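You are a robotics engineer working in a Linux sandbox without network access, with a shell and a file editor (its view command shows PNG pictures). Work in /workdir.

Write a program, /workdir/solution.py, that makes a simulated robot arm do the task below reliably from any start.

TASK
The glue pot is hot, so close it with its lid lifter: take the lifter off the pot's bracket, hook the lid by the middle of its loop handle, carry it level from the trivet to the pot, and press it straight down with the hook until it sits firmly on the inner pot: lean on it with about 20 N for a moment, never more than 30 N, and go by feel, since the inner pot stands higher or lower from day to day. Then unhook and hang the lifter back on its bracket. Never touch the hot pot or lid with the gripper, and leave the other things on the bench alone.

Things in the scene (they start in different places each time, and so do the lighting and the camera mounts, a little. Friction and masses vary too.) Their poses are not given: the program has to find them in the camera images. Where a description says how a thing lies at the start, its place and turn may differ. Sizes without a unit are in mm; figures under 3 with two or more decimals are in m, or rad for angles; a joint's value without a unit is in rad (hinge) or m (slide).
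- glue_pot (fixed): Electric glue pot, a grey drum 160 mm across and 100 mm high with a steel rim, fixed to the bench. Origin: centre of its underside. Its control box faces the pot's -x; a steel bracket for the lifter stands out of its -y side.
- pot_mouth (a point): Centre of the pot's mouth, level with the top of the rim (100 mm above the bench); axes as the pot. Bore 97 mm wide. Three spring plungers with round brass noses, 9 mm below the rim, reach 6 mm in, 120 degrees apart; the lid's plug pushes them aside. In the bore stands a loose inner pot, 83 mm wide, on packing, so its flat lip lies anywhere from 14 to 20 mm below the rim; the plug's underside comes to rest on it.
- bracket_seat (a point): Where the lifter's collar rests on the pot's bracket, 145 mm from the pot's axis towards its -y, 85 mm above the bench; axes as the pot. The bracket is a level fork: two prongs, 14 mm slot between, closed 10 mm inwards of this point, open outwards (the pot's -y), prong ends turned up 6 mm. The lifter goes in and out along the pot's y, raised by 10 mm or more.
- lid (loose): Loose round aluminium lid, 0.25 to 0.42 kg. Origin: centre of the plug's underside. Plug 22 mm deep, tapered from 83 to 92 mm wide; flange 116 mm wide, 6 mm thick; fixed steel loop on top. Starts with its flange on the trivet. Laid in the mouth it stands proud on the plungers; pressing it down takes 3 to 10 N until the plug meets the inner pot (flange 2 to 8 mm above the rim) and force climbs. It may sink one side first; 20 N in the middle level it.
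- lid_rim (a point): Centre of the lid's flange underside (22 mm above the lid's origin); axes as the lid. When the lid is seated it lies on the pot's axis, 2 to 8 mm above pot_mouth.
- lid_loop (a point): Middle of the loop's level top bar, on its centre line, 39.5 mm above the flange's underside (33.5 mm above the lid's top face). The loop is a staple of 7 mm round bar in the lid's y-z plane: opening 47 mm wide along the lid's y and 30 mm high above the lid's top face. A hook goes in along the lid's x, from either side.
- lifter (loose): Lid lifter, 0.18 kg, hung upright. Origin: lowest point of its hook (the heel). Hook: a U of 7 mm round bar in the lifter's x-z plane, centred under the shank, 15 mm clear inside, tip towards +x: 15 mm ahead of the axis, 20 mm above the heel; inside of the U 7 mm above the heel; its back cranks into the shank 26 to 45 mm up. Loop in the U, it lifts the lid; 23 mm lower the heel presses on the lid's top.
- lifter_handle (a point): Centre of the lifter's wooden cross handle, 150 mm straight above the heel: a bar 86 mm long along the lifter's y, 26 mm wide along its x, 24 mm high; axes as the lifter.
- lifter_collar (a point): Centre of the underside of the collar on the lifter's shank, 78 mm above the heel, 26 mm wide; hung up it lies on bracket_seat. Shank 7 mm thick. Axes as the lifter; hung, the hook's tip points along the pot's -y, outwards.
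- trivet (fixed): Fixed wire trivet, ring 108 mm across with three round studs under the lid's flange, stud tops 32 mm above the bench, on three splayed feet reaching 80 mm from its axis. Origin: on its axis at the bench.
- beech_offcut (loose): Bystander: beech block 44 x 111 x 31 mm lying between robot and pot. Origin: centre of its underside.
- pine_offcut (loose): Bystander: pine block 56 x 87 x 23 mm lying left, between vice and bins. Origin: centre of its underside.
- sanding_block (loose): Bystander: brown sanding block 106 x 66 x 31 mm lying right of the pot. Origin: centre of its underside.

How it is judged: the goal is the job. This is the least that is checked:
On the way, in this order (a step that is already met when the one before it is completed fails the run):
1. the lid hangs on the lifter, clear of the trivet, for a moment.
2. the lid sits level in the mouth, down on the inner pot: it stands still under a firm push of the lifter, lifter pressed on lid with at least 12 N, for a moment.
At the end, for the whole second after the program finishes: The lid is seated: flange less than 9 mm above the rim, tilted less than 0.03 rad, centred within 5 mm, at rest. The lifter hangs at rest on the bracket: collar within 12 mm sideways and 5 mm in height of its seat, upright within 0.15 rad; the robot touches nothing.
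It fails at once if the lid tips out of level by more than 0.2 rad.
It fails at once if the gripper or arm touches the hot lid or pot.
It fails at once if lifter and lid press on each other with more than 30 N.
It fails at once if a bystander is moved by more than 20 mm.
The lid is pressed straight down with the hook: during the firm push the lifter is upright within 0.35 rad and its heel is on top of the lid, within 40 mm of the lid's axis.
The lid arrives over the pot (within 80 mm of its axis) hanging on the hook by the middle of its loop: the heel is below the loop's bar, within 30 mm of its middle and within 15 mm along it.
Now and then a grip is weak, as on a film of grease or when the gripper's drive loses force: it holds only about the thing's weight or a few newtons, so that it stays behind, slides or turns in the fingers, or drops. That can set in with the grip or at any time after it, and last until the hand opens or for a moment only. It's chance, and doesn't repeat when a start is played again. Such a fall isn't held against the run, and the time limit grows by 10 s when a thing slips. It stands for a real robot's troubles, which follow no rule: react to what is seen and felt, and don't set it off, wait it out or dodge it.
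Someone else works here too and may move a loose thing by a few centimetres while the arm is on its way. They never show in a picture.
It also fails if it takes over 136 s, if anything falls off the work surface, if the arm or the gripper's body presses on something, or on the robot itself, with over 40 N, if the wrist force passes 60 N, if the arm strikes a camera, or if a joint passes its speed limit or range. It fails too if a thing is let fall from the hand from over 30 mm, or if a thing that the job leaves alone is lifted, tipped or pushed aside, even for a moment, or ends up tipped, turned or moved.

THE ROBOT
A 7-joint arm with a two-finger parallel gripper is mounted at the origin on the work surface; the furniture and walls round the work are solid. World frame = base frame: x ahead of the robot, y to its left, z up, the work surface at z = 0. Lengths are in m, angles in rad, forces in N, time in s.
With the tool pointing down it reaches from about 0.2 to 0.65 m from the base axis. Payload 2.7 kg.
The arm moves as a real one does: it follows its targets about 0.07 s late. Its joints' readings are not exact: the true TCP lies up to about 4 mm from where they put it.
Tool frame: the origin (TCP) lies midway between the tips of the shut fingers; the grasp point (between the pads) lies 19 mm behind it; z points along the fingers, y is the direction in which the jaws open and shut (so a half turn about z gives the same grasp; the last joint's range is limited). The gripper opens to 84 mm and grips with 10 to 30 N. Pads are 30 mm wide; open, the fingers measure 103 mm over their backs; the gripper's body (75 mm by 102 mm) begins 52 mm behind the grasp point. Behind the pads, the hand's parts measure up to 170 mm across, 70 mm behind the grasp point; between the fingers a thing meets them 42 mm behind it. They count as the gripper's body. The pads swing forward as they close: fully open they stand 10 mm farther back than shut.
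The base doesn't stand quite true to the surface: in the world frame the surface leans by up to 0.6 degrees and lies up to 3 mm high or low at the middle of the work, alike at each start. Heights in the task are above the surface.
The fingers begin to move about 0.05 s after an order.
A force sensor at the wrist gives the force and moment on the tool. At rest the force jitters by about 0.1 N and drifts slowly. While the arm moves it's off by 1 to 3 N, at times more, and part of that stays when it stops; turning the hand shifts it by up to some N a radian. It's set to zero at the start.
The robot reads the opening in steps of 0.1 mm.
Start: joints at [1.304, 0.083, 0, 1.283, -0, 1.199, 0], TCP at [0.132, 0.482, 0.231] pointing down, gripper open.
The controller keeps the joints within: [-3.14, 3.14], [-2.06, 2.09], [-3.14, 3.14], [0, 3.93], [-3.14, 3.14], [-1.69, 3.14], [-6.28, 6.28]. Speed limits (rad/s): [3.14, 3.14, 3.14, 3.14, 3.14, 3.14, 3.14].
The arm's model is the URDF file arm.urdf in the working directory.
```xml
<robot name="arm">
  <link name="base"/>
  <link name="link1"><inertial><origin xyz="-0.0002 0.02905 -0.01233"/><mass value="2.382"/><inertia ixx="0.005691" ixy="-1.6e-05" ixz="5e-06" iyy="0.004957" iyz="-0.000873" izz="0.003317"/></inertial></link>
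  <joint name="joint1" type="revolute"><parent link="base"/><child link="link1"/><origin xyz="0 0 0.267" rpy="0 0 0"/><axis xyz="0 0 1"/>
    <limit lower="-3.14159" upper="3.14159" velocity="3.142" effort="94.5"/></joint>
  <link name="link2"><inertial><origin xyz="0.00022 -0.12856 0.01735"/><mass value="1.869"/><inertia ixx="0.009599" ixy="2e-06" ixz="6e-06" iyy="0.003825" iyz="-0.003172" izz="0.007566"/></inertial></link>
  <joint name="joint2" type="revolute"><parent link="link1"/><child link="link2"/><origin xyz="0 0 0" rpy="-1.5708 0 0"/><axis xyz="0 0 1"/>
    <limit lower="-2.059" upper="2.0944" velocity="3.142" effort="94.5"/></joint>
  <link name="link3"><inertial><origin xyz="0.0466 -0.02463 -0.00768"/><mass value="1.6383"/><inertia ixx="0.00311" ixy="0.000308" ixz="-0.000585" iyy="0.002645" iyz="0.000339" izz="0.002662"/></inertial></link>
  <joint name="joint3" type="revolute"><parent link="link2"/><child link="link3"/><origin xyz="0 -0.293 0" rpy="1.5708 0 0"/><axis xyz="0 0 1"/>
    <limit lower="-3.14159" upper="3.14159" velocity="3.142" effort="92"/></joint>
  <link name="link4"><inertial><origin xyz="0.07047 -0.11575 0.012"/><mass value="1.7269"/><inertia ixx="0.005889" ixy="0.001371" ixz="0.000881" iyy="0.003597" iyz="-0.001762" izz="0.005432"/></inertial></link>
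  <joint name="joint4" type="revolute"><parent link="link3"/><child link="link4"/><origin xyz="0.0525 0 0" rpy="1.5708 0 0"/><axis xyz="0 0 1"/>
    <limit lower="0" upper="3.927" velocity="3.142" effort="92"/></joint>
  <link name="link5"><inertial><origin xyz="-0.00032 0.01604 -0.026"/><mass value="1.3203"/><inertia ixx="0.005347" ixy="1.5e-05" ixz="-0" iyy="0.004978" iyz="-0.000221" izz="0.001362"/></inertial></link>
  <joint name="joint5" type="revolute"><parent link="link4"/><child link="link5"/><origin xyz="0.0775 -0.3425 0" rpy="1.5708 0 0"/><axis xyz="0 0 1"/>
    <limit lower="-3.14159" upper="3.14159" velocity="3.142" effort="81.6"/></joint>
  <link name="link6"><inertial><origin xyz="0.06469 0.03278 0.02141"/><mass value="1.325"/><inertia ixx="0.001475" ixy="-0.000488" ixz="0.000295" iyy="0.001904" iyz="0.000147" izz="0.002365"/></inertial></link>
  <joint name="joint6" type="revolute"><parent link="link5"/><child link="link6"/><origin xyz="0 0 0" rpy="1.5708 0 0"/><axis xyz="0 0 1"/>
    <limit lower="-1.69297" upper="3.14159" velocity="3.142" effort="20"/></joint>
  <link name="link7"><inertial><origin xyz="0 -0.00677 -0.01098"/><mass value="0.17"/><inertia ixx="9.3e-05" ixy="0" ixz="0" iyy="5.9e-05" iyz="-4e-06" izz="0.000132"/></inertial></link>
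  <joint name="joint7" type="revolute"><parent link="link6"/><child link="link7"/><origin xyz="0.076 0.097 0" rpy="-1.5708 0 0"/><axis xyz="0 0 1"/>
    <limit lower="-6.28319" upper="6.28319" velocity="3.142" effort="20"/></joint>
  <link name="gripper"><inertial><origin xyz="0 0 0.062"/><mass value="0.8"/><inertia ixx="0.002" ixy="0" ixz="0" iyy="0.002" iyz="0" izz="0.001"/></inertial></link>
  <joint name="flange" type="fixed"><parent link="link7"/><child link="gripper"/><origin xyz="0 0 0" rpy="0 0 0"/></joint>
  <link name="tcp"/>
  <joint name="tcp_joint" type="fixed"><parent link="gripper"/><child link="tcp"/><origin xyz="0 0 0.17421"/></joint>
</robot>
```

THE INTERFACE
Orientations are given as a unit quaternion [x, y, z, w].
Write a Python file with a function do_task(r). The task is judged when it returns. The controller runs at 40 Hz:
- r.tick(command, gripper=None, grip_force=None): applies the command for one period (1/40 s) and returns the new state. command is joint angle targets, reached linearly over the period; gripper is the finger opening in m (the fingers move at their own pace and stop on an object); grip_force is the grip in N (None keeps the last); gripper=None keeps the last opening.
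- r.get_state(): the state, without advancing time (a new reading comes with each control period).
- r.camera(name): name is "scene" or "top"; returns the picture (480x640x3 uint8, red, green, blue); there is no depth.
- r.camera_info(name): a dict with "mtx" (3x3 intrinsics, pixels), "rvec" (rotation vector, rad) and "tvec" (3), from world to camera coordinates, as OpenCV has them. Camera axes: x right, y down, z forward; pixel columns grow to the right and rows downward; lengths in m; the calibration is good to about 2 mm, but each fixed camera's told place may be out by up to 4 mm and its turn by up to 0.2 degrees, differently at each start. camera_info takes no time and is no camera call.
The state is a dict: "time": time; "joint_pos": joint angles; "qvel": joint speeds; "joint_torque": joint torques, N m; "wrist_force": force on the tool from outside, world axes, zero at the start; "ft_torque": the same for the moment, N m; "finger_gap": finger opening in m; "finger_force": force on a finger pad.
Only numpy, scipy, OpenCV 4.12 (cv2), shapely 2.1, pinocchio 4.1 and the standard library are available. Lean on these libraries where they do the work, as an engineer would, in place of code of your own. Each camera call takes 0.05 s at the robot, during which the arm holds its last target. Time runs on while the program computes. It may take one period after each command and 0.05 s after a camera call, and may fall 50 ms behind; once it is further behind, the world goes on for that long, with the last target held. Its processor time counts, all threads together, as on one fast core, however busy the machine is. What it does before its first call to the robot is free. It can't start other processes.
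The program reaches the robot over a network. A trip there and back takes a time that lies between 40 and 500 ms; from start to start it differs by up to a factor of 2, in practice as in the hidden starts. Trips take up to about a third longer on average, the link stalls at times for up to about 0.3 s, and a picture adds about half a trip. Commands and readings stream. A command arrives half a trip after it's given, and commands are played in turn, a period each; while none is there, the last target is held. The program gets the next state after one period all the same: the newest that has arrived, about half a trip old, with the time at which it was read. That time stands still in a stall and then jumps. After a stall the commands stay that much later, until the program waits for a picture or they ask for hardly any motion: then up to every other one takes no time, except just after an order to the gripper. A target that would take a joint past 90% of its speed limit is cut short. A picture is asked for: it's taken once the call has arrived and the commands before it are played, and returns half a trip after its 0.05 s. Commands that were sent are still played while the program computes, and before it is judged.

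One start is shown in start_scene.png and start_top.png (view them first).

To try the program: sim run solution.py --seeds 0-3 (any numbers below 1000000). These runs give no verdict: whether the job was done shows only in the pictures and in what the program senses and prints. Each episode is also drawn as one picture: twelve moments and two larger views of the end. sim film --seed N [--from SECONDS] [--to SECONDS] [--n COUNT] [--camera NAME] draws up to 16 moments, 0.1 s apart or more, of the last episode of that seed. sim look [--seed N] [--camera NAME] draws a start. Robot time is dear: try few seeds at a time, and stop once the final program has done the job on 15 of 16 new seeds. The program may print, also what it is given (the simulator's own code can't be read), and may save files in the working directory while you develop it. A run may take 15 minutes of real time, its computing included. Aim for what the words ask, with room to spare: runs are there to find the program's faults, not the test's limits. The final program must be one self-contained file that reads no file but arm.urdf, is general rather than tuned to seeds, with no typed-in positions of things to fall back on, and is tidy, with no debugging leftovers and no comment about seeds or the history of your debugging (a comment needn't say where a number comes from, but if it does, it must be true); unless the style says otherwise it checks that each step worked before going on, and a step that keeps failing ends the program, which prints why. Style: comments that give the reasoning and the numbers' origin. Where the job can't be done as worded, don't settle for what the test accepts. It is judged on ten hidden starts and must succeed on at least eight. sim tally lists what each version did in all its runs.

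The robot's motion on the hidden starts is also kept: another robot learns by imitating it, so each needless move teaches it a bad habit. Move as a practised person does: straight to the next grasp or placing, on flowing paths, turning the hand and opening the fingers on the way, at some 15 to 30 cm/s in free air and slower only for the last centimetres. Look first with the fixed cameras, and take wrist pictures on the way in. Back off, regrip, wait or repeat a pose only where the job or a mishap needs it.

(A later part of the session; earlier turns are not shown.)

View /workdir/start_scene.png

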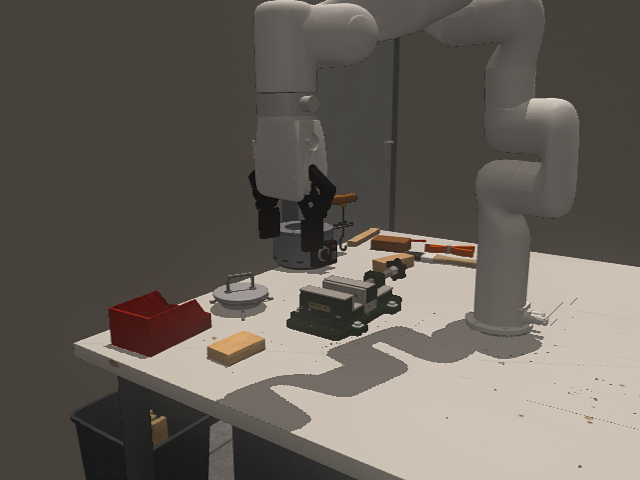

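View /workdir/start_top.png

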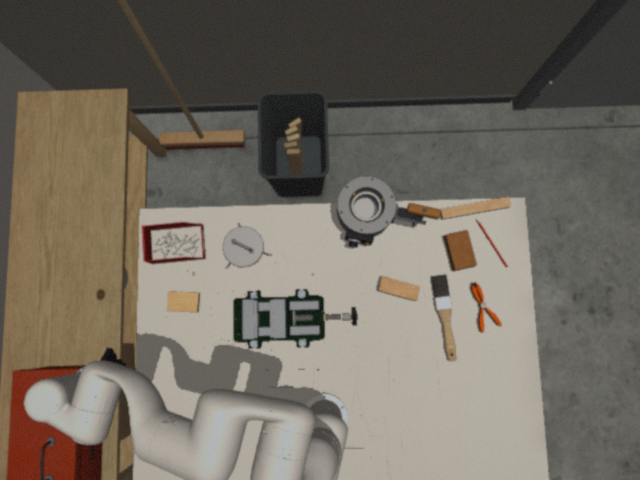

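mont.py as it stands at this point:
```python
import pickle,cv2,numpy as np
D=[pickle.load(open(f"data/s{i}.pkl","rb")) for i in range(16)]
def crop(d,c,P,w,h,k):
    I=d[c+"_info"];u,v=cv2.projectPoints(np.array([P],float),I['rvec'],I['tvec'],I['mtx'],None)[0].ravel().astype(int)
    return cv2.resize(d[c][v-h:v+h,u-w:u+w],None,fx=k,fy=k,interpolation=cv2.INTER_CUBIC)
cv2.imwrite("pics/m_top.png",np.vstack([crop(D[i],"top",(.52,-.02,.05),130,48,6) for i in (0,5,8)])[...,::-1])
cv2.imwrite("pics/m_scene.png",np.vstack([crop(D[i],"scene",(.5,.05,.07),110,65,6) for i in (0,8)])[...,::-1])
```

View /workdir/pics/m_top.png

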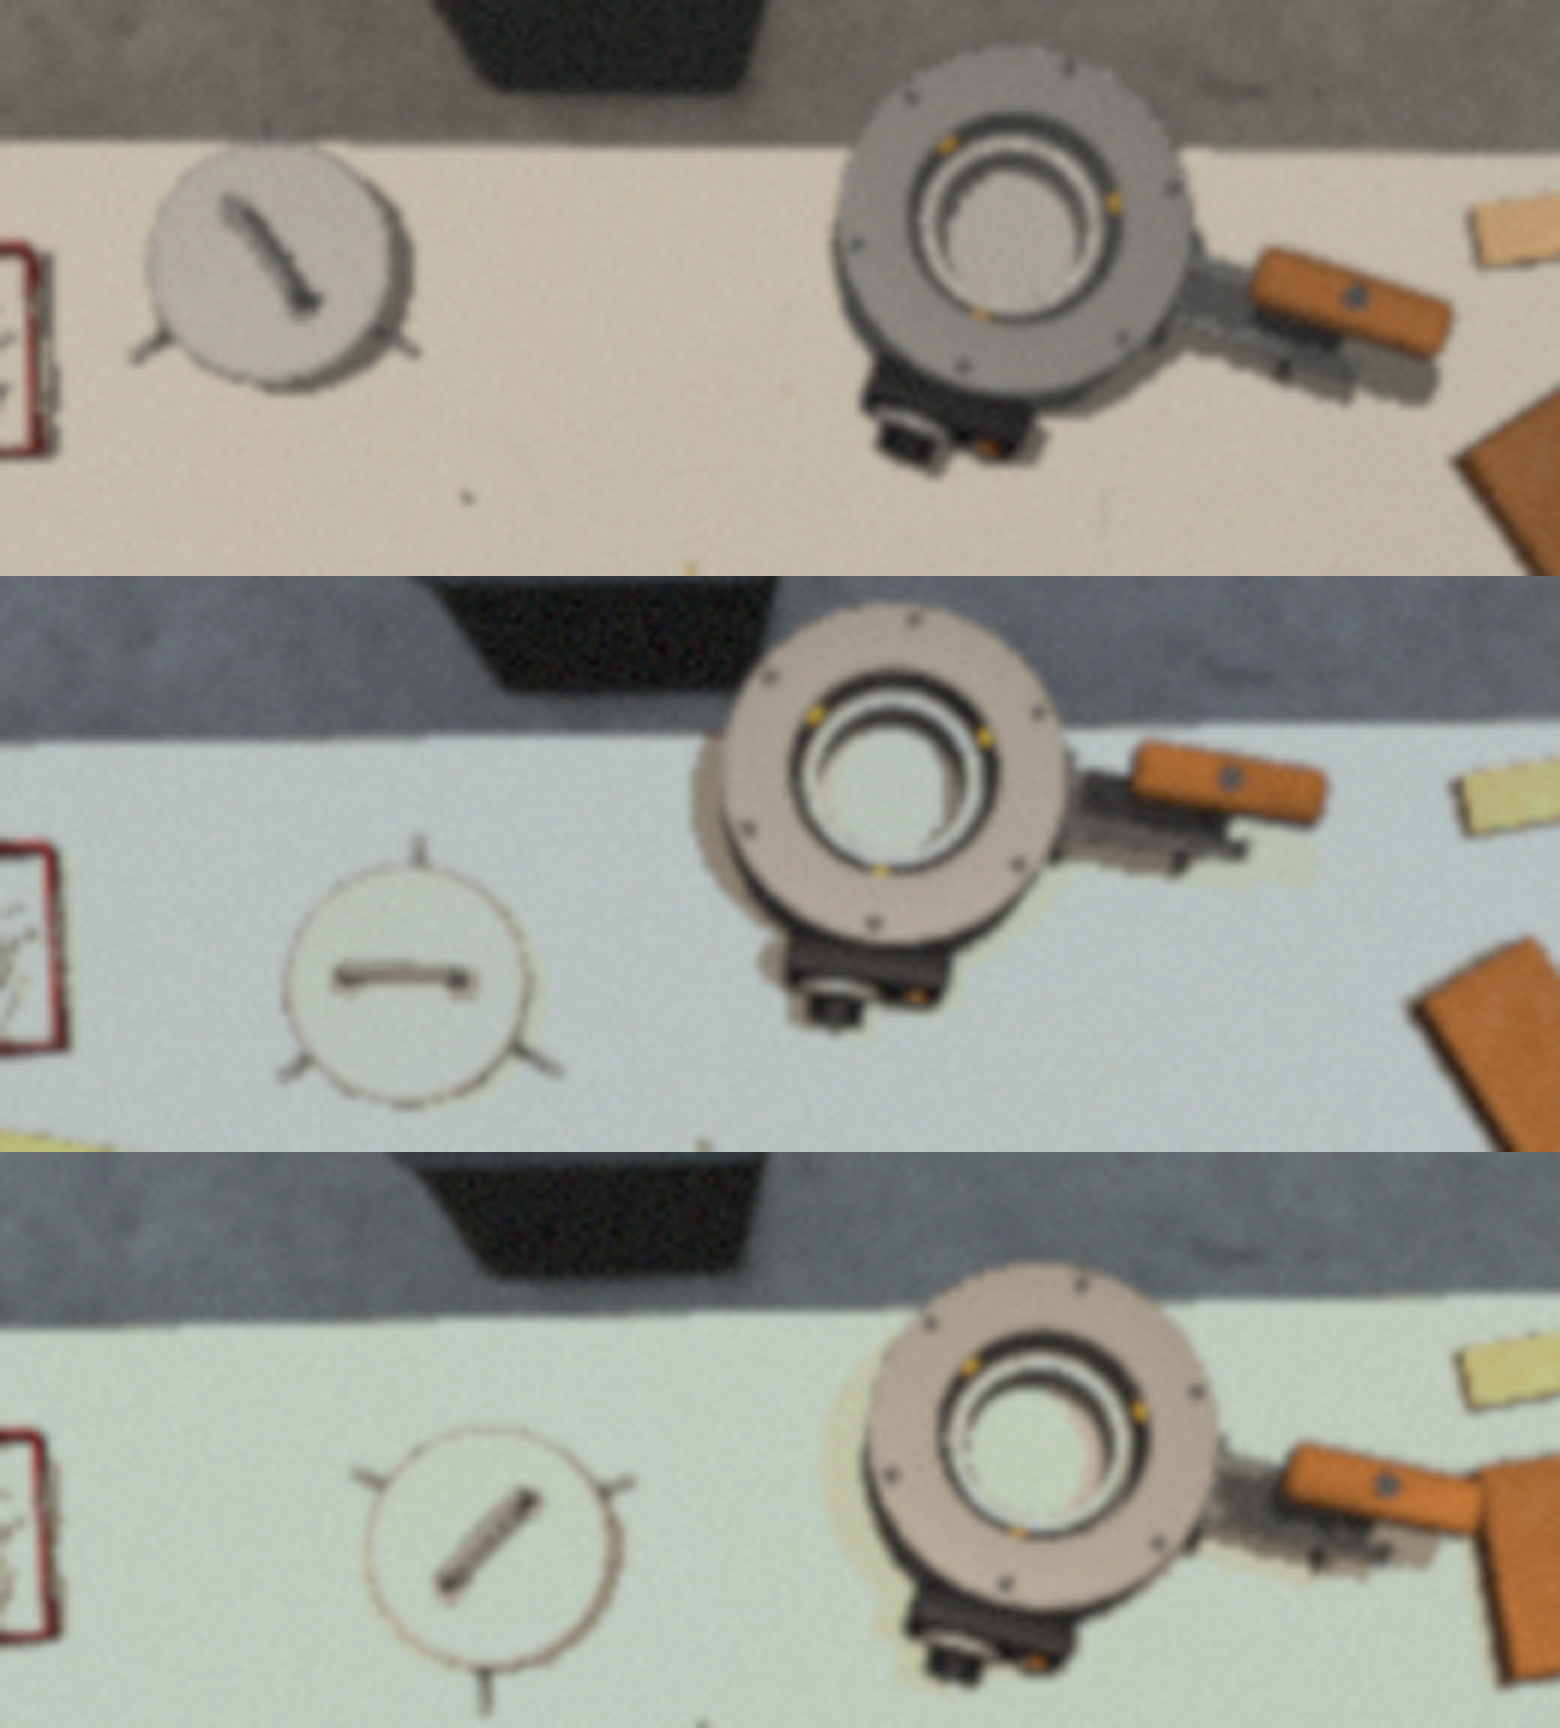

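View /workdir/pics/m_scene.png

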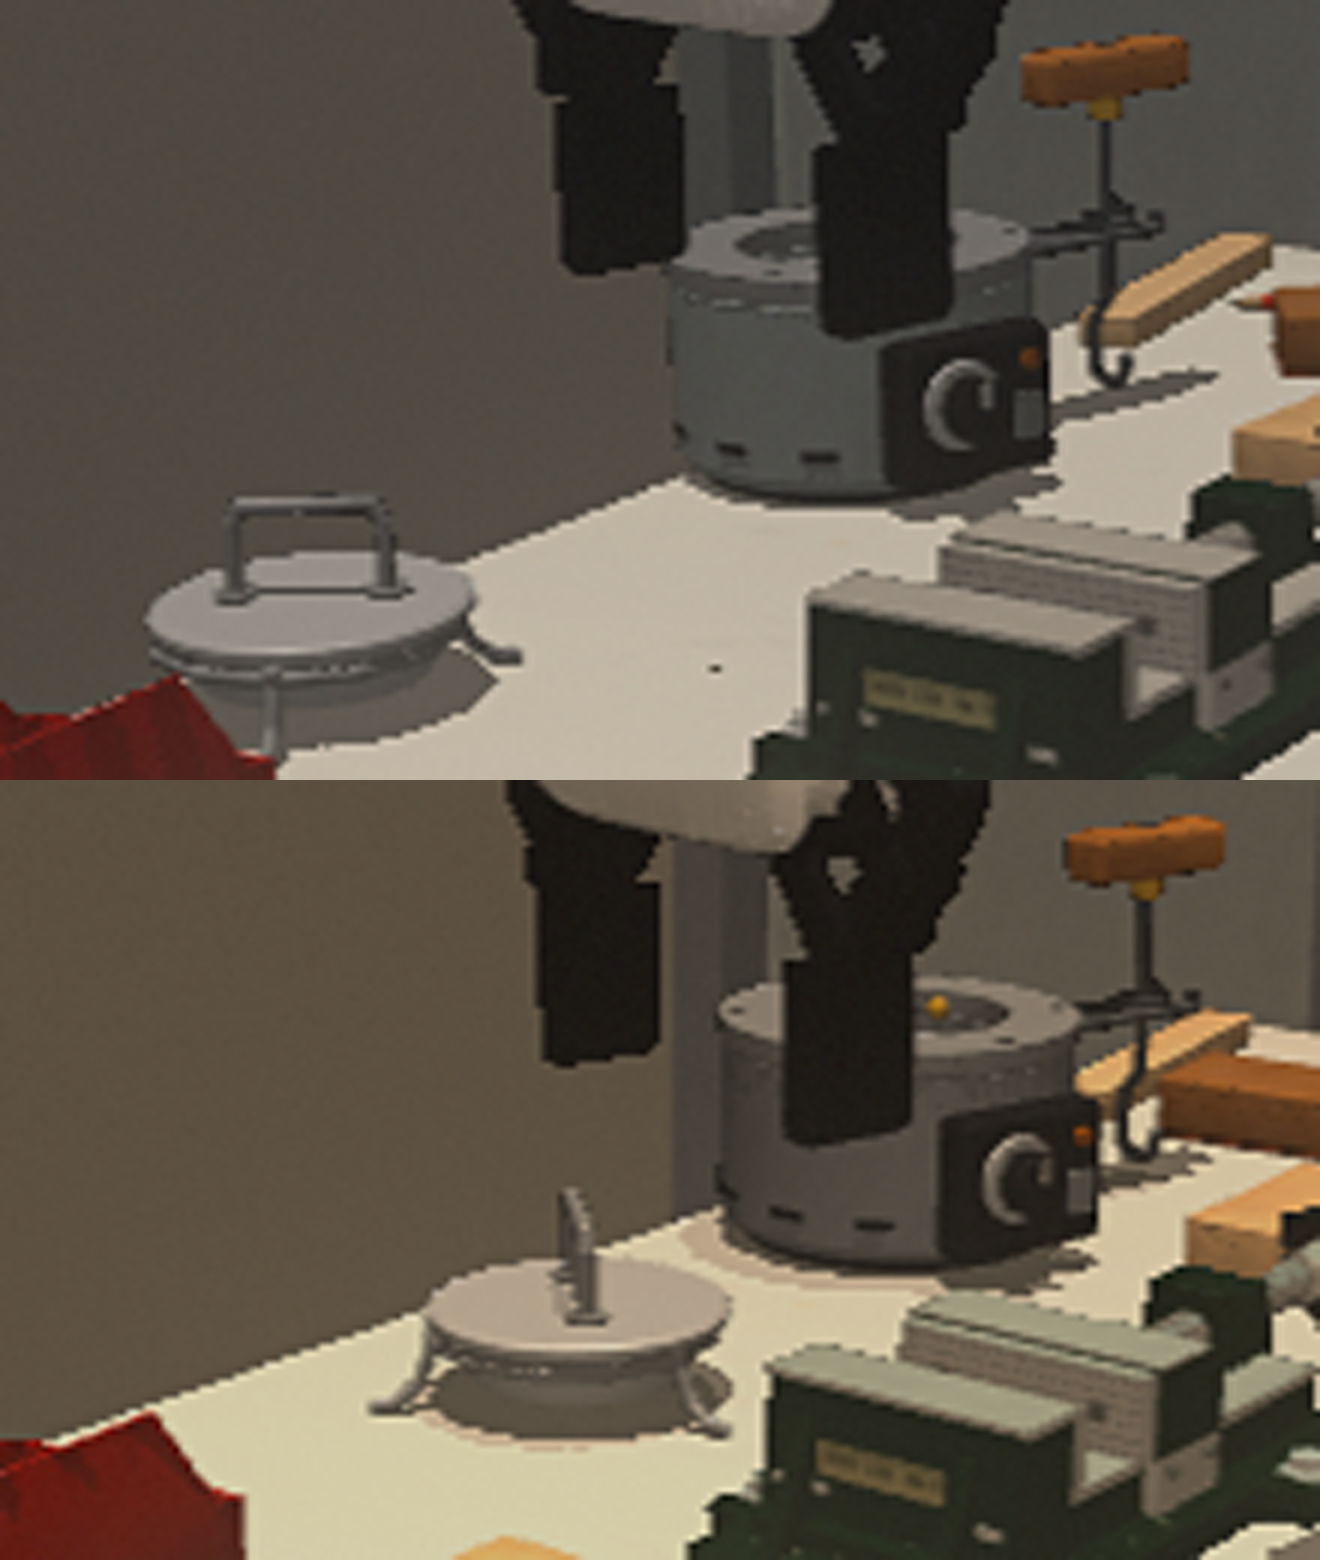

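```bash
cd /workdir; cat > away.py <<'E'
import numpy as np, cv2, pickle
def do_task(r):
    q0=r.get_state()['joint_pos'].copy()
    for i in range(1,51):
        s=min(1,i/40); q=q0.copy(); q[0]+=0.3*(3*s*s-2*s**3); q[1]-=0.25*(3*s*s-2*s**3); r.tick(q)
    d={}
    for c in ("top","scene"):
        d[c]=r.camera(c); d[c+"_info"]=r.camera_info(c)
    pickle.dump(d,open("data/last.pkl","wb"))
E
for s in 0 1 2 4; do sim run away.py --seeds $s |head -2; mv data/last.pkl data/a$s.pkl; done
cat > mont.py <<'E'
import pickle,cv2,numpy as np
def crop(d,c,P,w,h,k):
    I=d[c+"_info"];u,v=cv2.projectPoints(np.array([P],float),I['rvec'],I['tvec'],I['mtx'],None)[0].ravel().astype(int)
    return cv2.resize(d[c][v-h:v+h,u-w:u+w],None,fx=k,fy=k,interpolation=cv2.INTER_CUBIC)
D=[pickle.load(open(f"data/a{i}.pkl","rb")) for i in (0,1,2,4)]
cv2.imwrite("pics/m.png",np.vstack([np.hstack([crop(d,"scene",(.52,-.16,.085),55,42,5),crop(d,"top",(.52,-.16,.085),70,42,5)]) for d in D])[...,::-1])
E
python3 mont.py
```

View /workdir/pics/m.png

```text
seed 0: ran (3.36 s)
  peaks (forces smoothed over 0.04 s; joint_speed as a share of its limit): {'wrist_N': 0.94, 'joint_speed': 0.14}
seed 1: ran (3.34 s)
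  peaks (forces smoothed over 0.04 s; joint_speed as a share of its limit): {'wrist_N': 0.94, 'joint_speed': 0.14}
seed 2: ran (3.35 s)
  peaks (forces smoothed over 0.04 s; joint_speed as a share of its limit): {'wrist_N': 0.94, 'joint_speed': 0.14}
seed 4: ran (3.67 s)
  peaks (forces smoothed over 0.04 s; joint_speed as a share of its limit): {'wrist_N': 0.94, 'joint_speed': 0.14}
```

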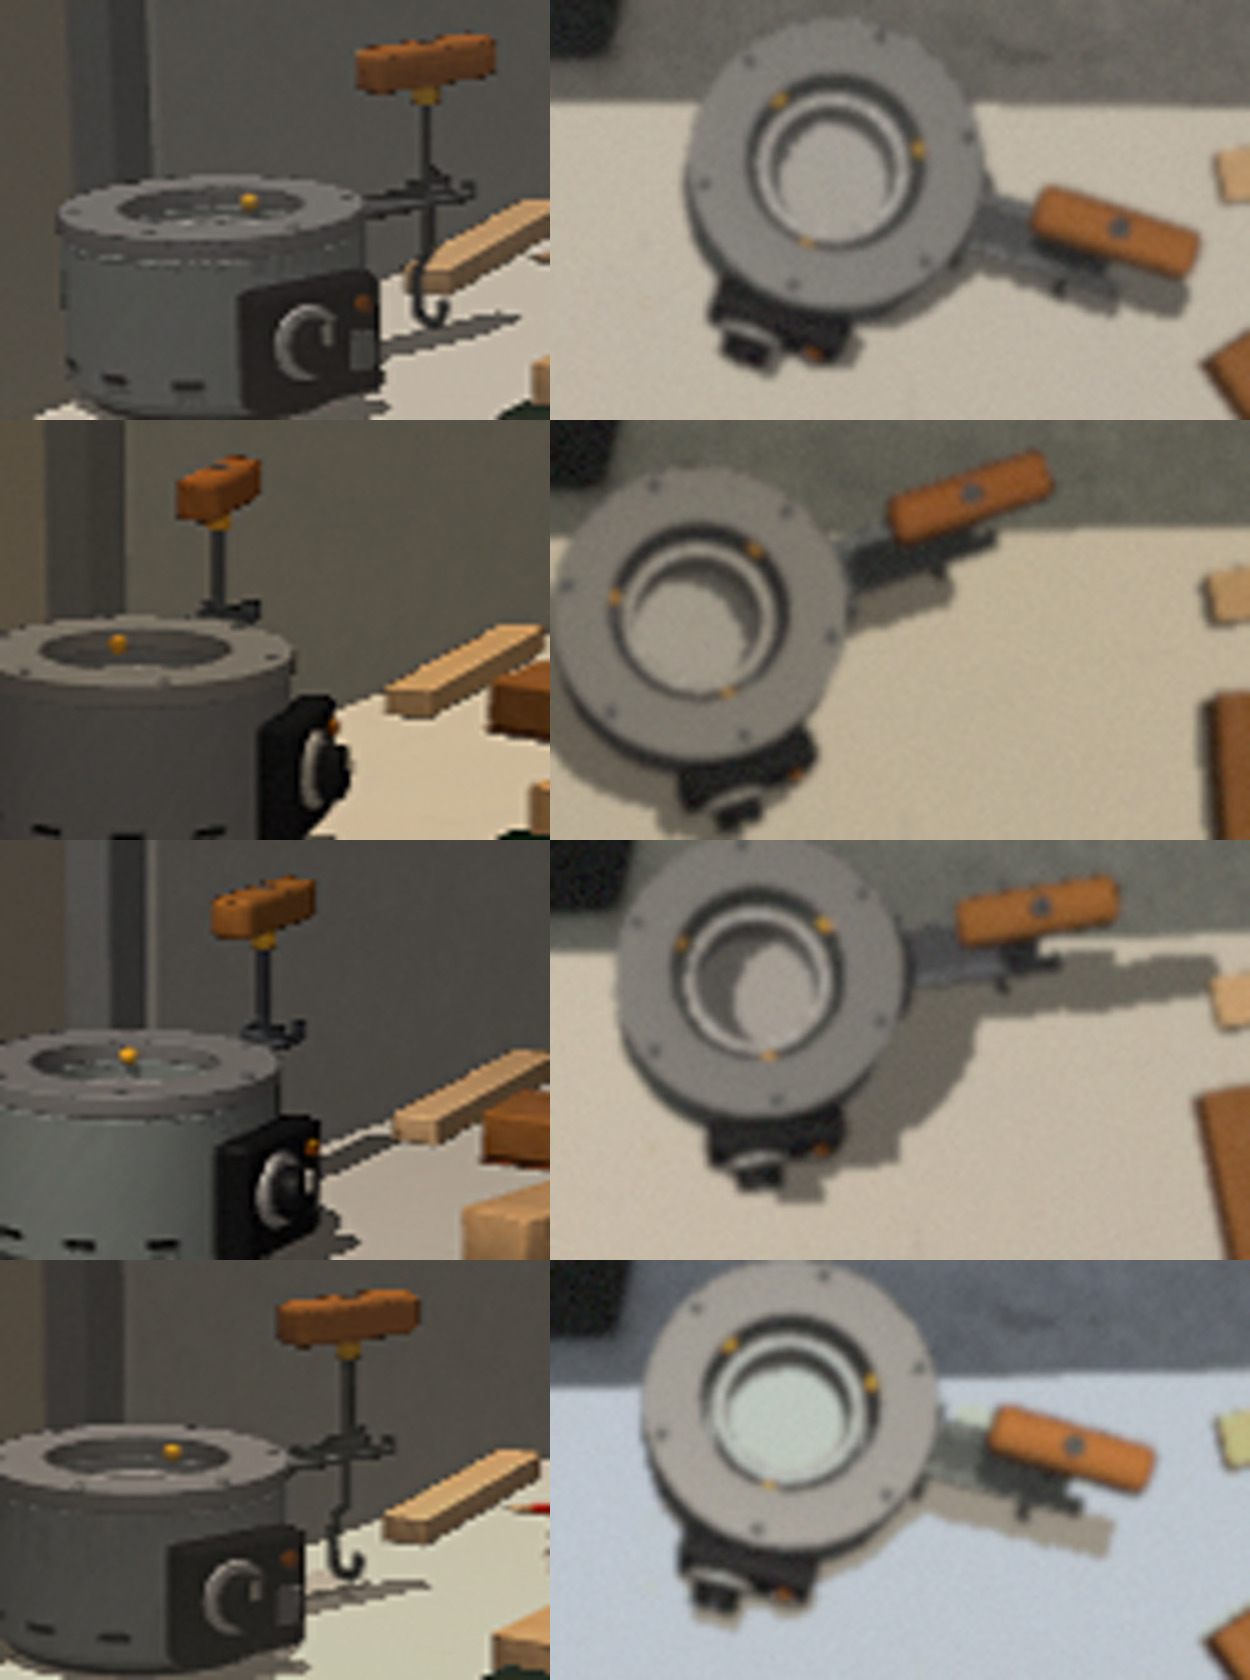

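```bash
cd /workdir; cat > vis.py <<'E'
import cv2
import numpy as np
from scipy.ndimage import map_coordinates, gaussian_filter1d
from scipy.optimize import least_squares, minimize
from scipy.spatial.transform import Rotation

RIM_Z, RIM_R, BORE_R = 0.100, 0.080, 0.0485
SEAT_R, SEAT_Z = 0.145, 0.085
LID_R, LID_TOP_Z, BAR_H, BAR_HALF = 0.058, 0.038, 0.0335, 0.027
HANDLE_H, COLLAR_H = 0.150, 0.078
HANDLE_SIZE = np.array([0.026, 0.086, 0.024])
UP = np.array([0.0, 0.0, 1.0])

def heading(a):
    return np.stack([np.cos(a), np.sin(a), np.zeros_like(a)], -1)

class View:
    def __init__(self, image, info):
        self.image = image.astype(np.float32)
        self.K = np.asarray(info["mtx"])
        self.R = cv2.Rodrigues(np.asarray(info["rvec"]))[0]
        self.eye = -self.R.T @ np.ravel(info["tvec"])
    def project(self, p):
        h = (p - self.eye) @ (self.K @ self.R).T
        return h[..., :2] / h[..., 2:]
    def colours(self, uv):
        uv = uv.astype(np.float32)
        return cv2.remap(self.image, uv.reshape(-1, uv.shape[-2], 2), None, cv2.INTER_CUBIC, borderMode=cv2.BORDER_REPLICATE).reshape(*uv.shape[:-1], 3)
    def plan(self, z, lo, hi, step):
        M = self.K @ self.R @ np.column_stack([[0, step, 0], [step, 0, 0], np.r_[lo, z] - self.eye])
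        nx, ny = np.round((np.array(hi) - lo) / step).astype(int) + 1
        return cv2.warpPerspective(self.image, M, (ny, nx), flags=cv2.INTER_LINEAR | cv2.WARP_INVERSE_MAP, borderMode=cv2.BORDER_REPLICATE)

LO, HI, CELL = np.array([0.15, -0.55]), np.array([0.75, 0.55]), 0.0025

def ring_score(plan, radius):
    grey = np.log(plan.mean(2) + 10)
    gx, gy = (cv2.Sobel(grey, -1, *d) / 8 for d in ((1, 0), (0, 1)))
    norm = gx * gx + gy * gy + 0.012 ** 2
    n = int(radius / CELL) + 3
    y, x = np.mgrid[-n:n + 1, -n:n + 1]
    ring = np.exp(-0.5 * ((np.hypot(x, y) - radius / CELL) / 0.8) ** 2)
    ring, a = ring / ring.sum(), 2 * np.arctan2(y, x)
    return cv2.filter2D((gx * gx - gy * gy) / norm, -1, ring * np.cos(a)) + cv2.filter2D(2 * gx * gy / norm, -1, ring * np.sin(a))

def best_cell(score, z):
    i = np.unravel_index(score.argmax(), score.shape)
    return np.r_[LO + CELL * np.array(i), z], score[i]

def face_edge(view, edge, inner, reach=3.5):
    """pixels where evenly coloured face ends"""
    uv = view.project(edge)
    t = np.roll(uv, -1, 0) - np.roll(uv, 1, 0)
    n = t[:, ::-1] * [1, -1] / np.linalg.norm(t, axis=1, keepdims=True)
    n *= np.sign(np.sum(n * (uv - view.project(inner)), 1, keepdims=True))
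    s = np.arange(-reach, reach + 0.01, 0.125)
    c = view.colours(uv[:, None] + s[:, None] * n[:, None])
    g = np.linalg.norm(gaussian_filter1d(c, 3, axis=1, order=1), axis=2) * 8
    peak = (g[:, 1:-1] >= g[:, :-2]) & (g[:, 1:-1] > g[:, 2:]) & (g[:, 1:-1] > np.maximum(10, 0.3 * g.max(1, keepdims=True)))
    return uv + s[peak.argmax(1) + 1, None] * n, n, peak.any(1)

SPOKES = heading(np.linspace(0, 2 * np.pi, 90, endpoint=False))
def fit_circle(view, c, radius, side, dbg=None):
    x = np.r_[c[:2], radius]
    for reach in (3.5, 2.5):
        pts = lambda x: np.r_[x[:2], c[2]] + x[2] * SPOKES
        uv, n, ok = face_edge(view, pts(x), pts(x) + side * 0.005 * SPOKES, reach)
        fit = least_squares(lambda x: np.sum((view.project(pts(x)) - uv) * n, 1)[ok], x, loss="cauchy", f_scale=0.3, x_scale=0.001)
        x = fit.x
    return np.r_[x[:2], c[2]], x[2], np.sum(np.abs(fit.fun) < 0.5) / len(SPOKES)

def find_pot(view):
    plan = view.plan(RIM_Z, LO, HI, CELL)
    c, s = best_cell(ring_score(plan, RIM_R) + ring_score(plan, BORE_R), RIM_Z)
    return s, fit_circle(view, c, BORE_R, 1), fit_circle(view, c, RIM_R, -1)

def find_lid(view, pot):
    plan = view.plan(LID_TOP_Z, LO, HI, CELL)
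    score = ring_score(plan, LID_R)
    cv2.circle(score, tuple(np.int32((pot[:2] - LO) / CELL)[::-1].tolist()), int((RIM_R + 0.03) / CELL), 0, -1)
    c, s = best_cell(score, LID_TOP_Z)
    f = fit_circle(view, c, LID_R, -1)
    yaws = np.radians(np.arange(0, 180.))
    bars = f[0] + BAR_H * UP + np.linspace(-BAR_HALF, BAR_HALF, 21)[:, None] * heading(yaws)[:, None]
    shade = view.colours(view.project(bars)).mean((1, 2))
    return s, f, yaws[gaussian_filter1d(shade, 3, mode="wrap").argmin()]

def orange(c):
    r, g, b = np.moveaxis(c, -1, 0)
    return (r - g) / (r + g + b + 30)
E
cat > t1.py <<'E'
from vis import *
import pickle,time
np.set_printoptions(precision=1,suppress=True)
out=[]
for i in range(16):
    d=pickle.load(open(f"data/s{i}.pkl","rb")); v=View(d['top'],d['top_info'])
    t=time.process_time()
    s,a,b=find_pot(v); sl,l,yaw=find_lid(v,a[0])
    print(i,"%.2f"%s,a[0]*1e3,(b[0]-a[0])[:2]*1e3,"%.1f %.1f %.2f %.2f | %.2f"%(a[1]*1e3,b[1]*1e3,a[2],b[2],sl),l[0]*1e3,"%.1f %.2f %.0f t%.2f"%(l[1]*1e3,l[2],np.degrees(yaw),time.process_time()-t))
    row=[]
    for vv in (v,View(d['scene'],d['scene_info'])):
        o=vv.project(l[0]).astype(int)-36; k=5
        im=cv2.resize(vv.image[o[1]:o[1]+72,o[0]:o[0]+72].astype(np.uint8),None,fx=k,fy=k,interpolation=cv2.INTER_CUBIC)
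        P=np.vstack([l[0]+LID_R*SPOKES[::3],l[0]+BAR_H*UP+np.linspace(-1,1,7)[:,None]*BAR_HALF*heading(yaw)])
        for p in (vv.project(P)-o+.5)*k: cv2.circle(im,tuple(p.astype(int).tolist()),1,(255,0,0),-1)
        row.append(im[50:-50])
    out.append(np.hstack(row))
cv2.imwrite("pics/m.png",np.vstack([np.hstack(out[2*i:2*i+2]) for i in range(6)])[...,::-1])
E
python3 t1.py
```

View /workdir/pics/m.png

```text
0 1.59 [ 546. -122.  100.] [-0.1 -0.2] 48.7 79.1 1.00 0.80 | 0.71 [538.1 220.8  38. ] 56.5 0.57 45 t0.06
1 1.61 [531.6 -49.6 100. ] [-0.4 -0.4] 48.5 78.7 1.00 0.80 | 0.66 [531.5 138.4  38. ] 57.0 0.66 89 t0.05
2 1.55 [563.8 -80.  100. ] [-0.2 -0.2] 48.5 79.1 0.96 0.82 | 0.73 [514.9 220.7  38. ] 57.1 0.78 116 t0.05
3 1.64 [456.2 -70.8 100. ] [1.4 0.4] 48.8 79.6 0.88 0.73 | 0.71 [552.4 137.4  38. ] 55.1 0.86 120 t0.06
4 1.61 [559.1 -97.2 100. ] [ 0.2 -0.1] 48.4 78.8 0.93 0.81 | 0.70 [562.1 184.9  38. ] 55.6 0.88 73 t0.06
5 1.71 [553.3 -68.5 100. ] [0.3 0.1] 48.3 79.1 1.00 0.84 | 0.61 [469.2 161.1  38. ] 54.1 0.93 90 t0.05
6 1.63 [ 537.9 -116.3  100. ] [0.2 0.2] 48.9 79.2 0.98 0.79 | 0.65 [489.9 236.3  38. ] 54.5 0.90 138 t0.05
7 1.61 [ 547.8 -133.3  100. ] [ 0.1 -0.2] 48.7 79.0 1.00 0.81 | 0.69 [545.5 161.9  38. ] 54.9 0.77 132 t0.05
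8 1.65 [ 512.9 -136.4  100. ] [0.7 0. ] 48.5 79.4 1.00 0.81 | 0.65 [478.4 119.1  38. ] 54.5 0.94 134 t0.05
9 1.74 [ 564.6 -119.4  100. ] [0.2 0.2] 48.5 79.1 0.98 0.86 | 0.67 [508.7 201.2  38. ] 54.5 0.96 81 t0.05
10 1.60 [ 565.3 -126.7  100. ] [-0.1 -0. ] 48.7 78.6 1.00 0.87 | 0.60 [468.8 143.8  38. ] 55.8 0.58 89 t0.07
11 1.61 [502.1 -99.7 100. ] [-0.4 -0.3] 48.3 79.1 1.00 0.76 | 0.75 [569.2 190.5  38. ] 56.1 0.83 116 t0.05
12 1.65 [544.6 -69.4 100. ] [0.2 0.3] 48.7 78.9 1.00 0.86 | 0.67 [542.5 174.6  38. ] 55.3 0.66 75 t0.05
13 1.60 [539.3 -77.  100. ] [-0.1 -0.1] 48.9 78.8 0.98 0.77 | 0.72 [578.4 193.6  38. ] 55.5 0.81 114 t0.05
14 1.53 [ 554.8 -108.2  100. ] [-0.3 -0.6] 48.7 79.0 0.99 0.86 | 0.61 [524.3 192.9  38. ] 58.4 0.50 70 t0.05
15 1.72 [546.  -65.2 100. ] [ 0.3 -0. ] 48.6 79.0 1.00 0.88 | 0.66 [461.5 198.   38. ] 54.5 0.94 127 t0.05
```

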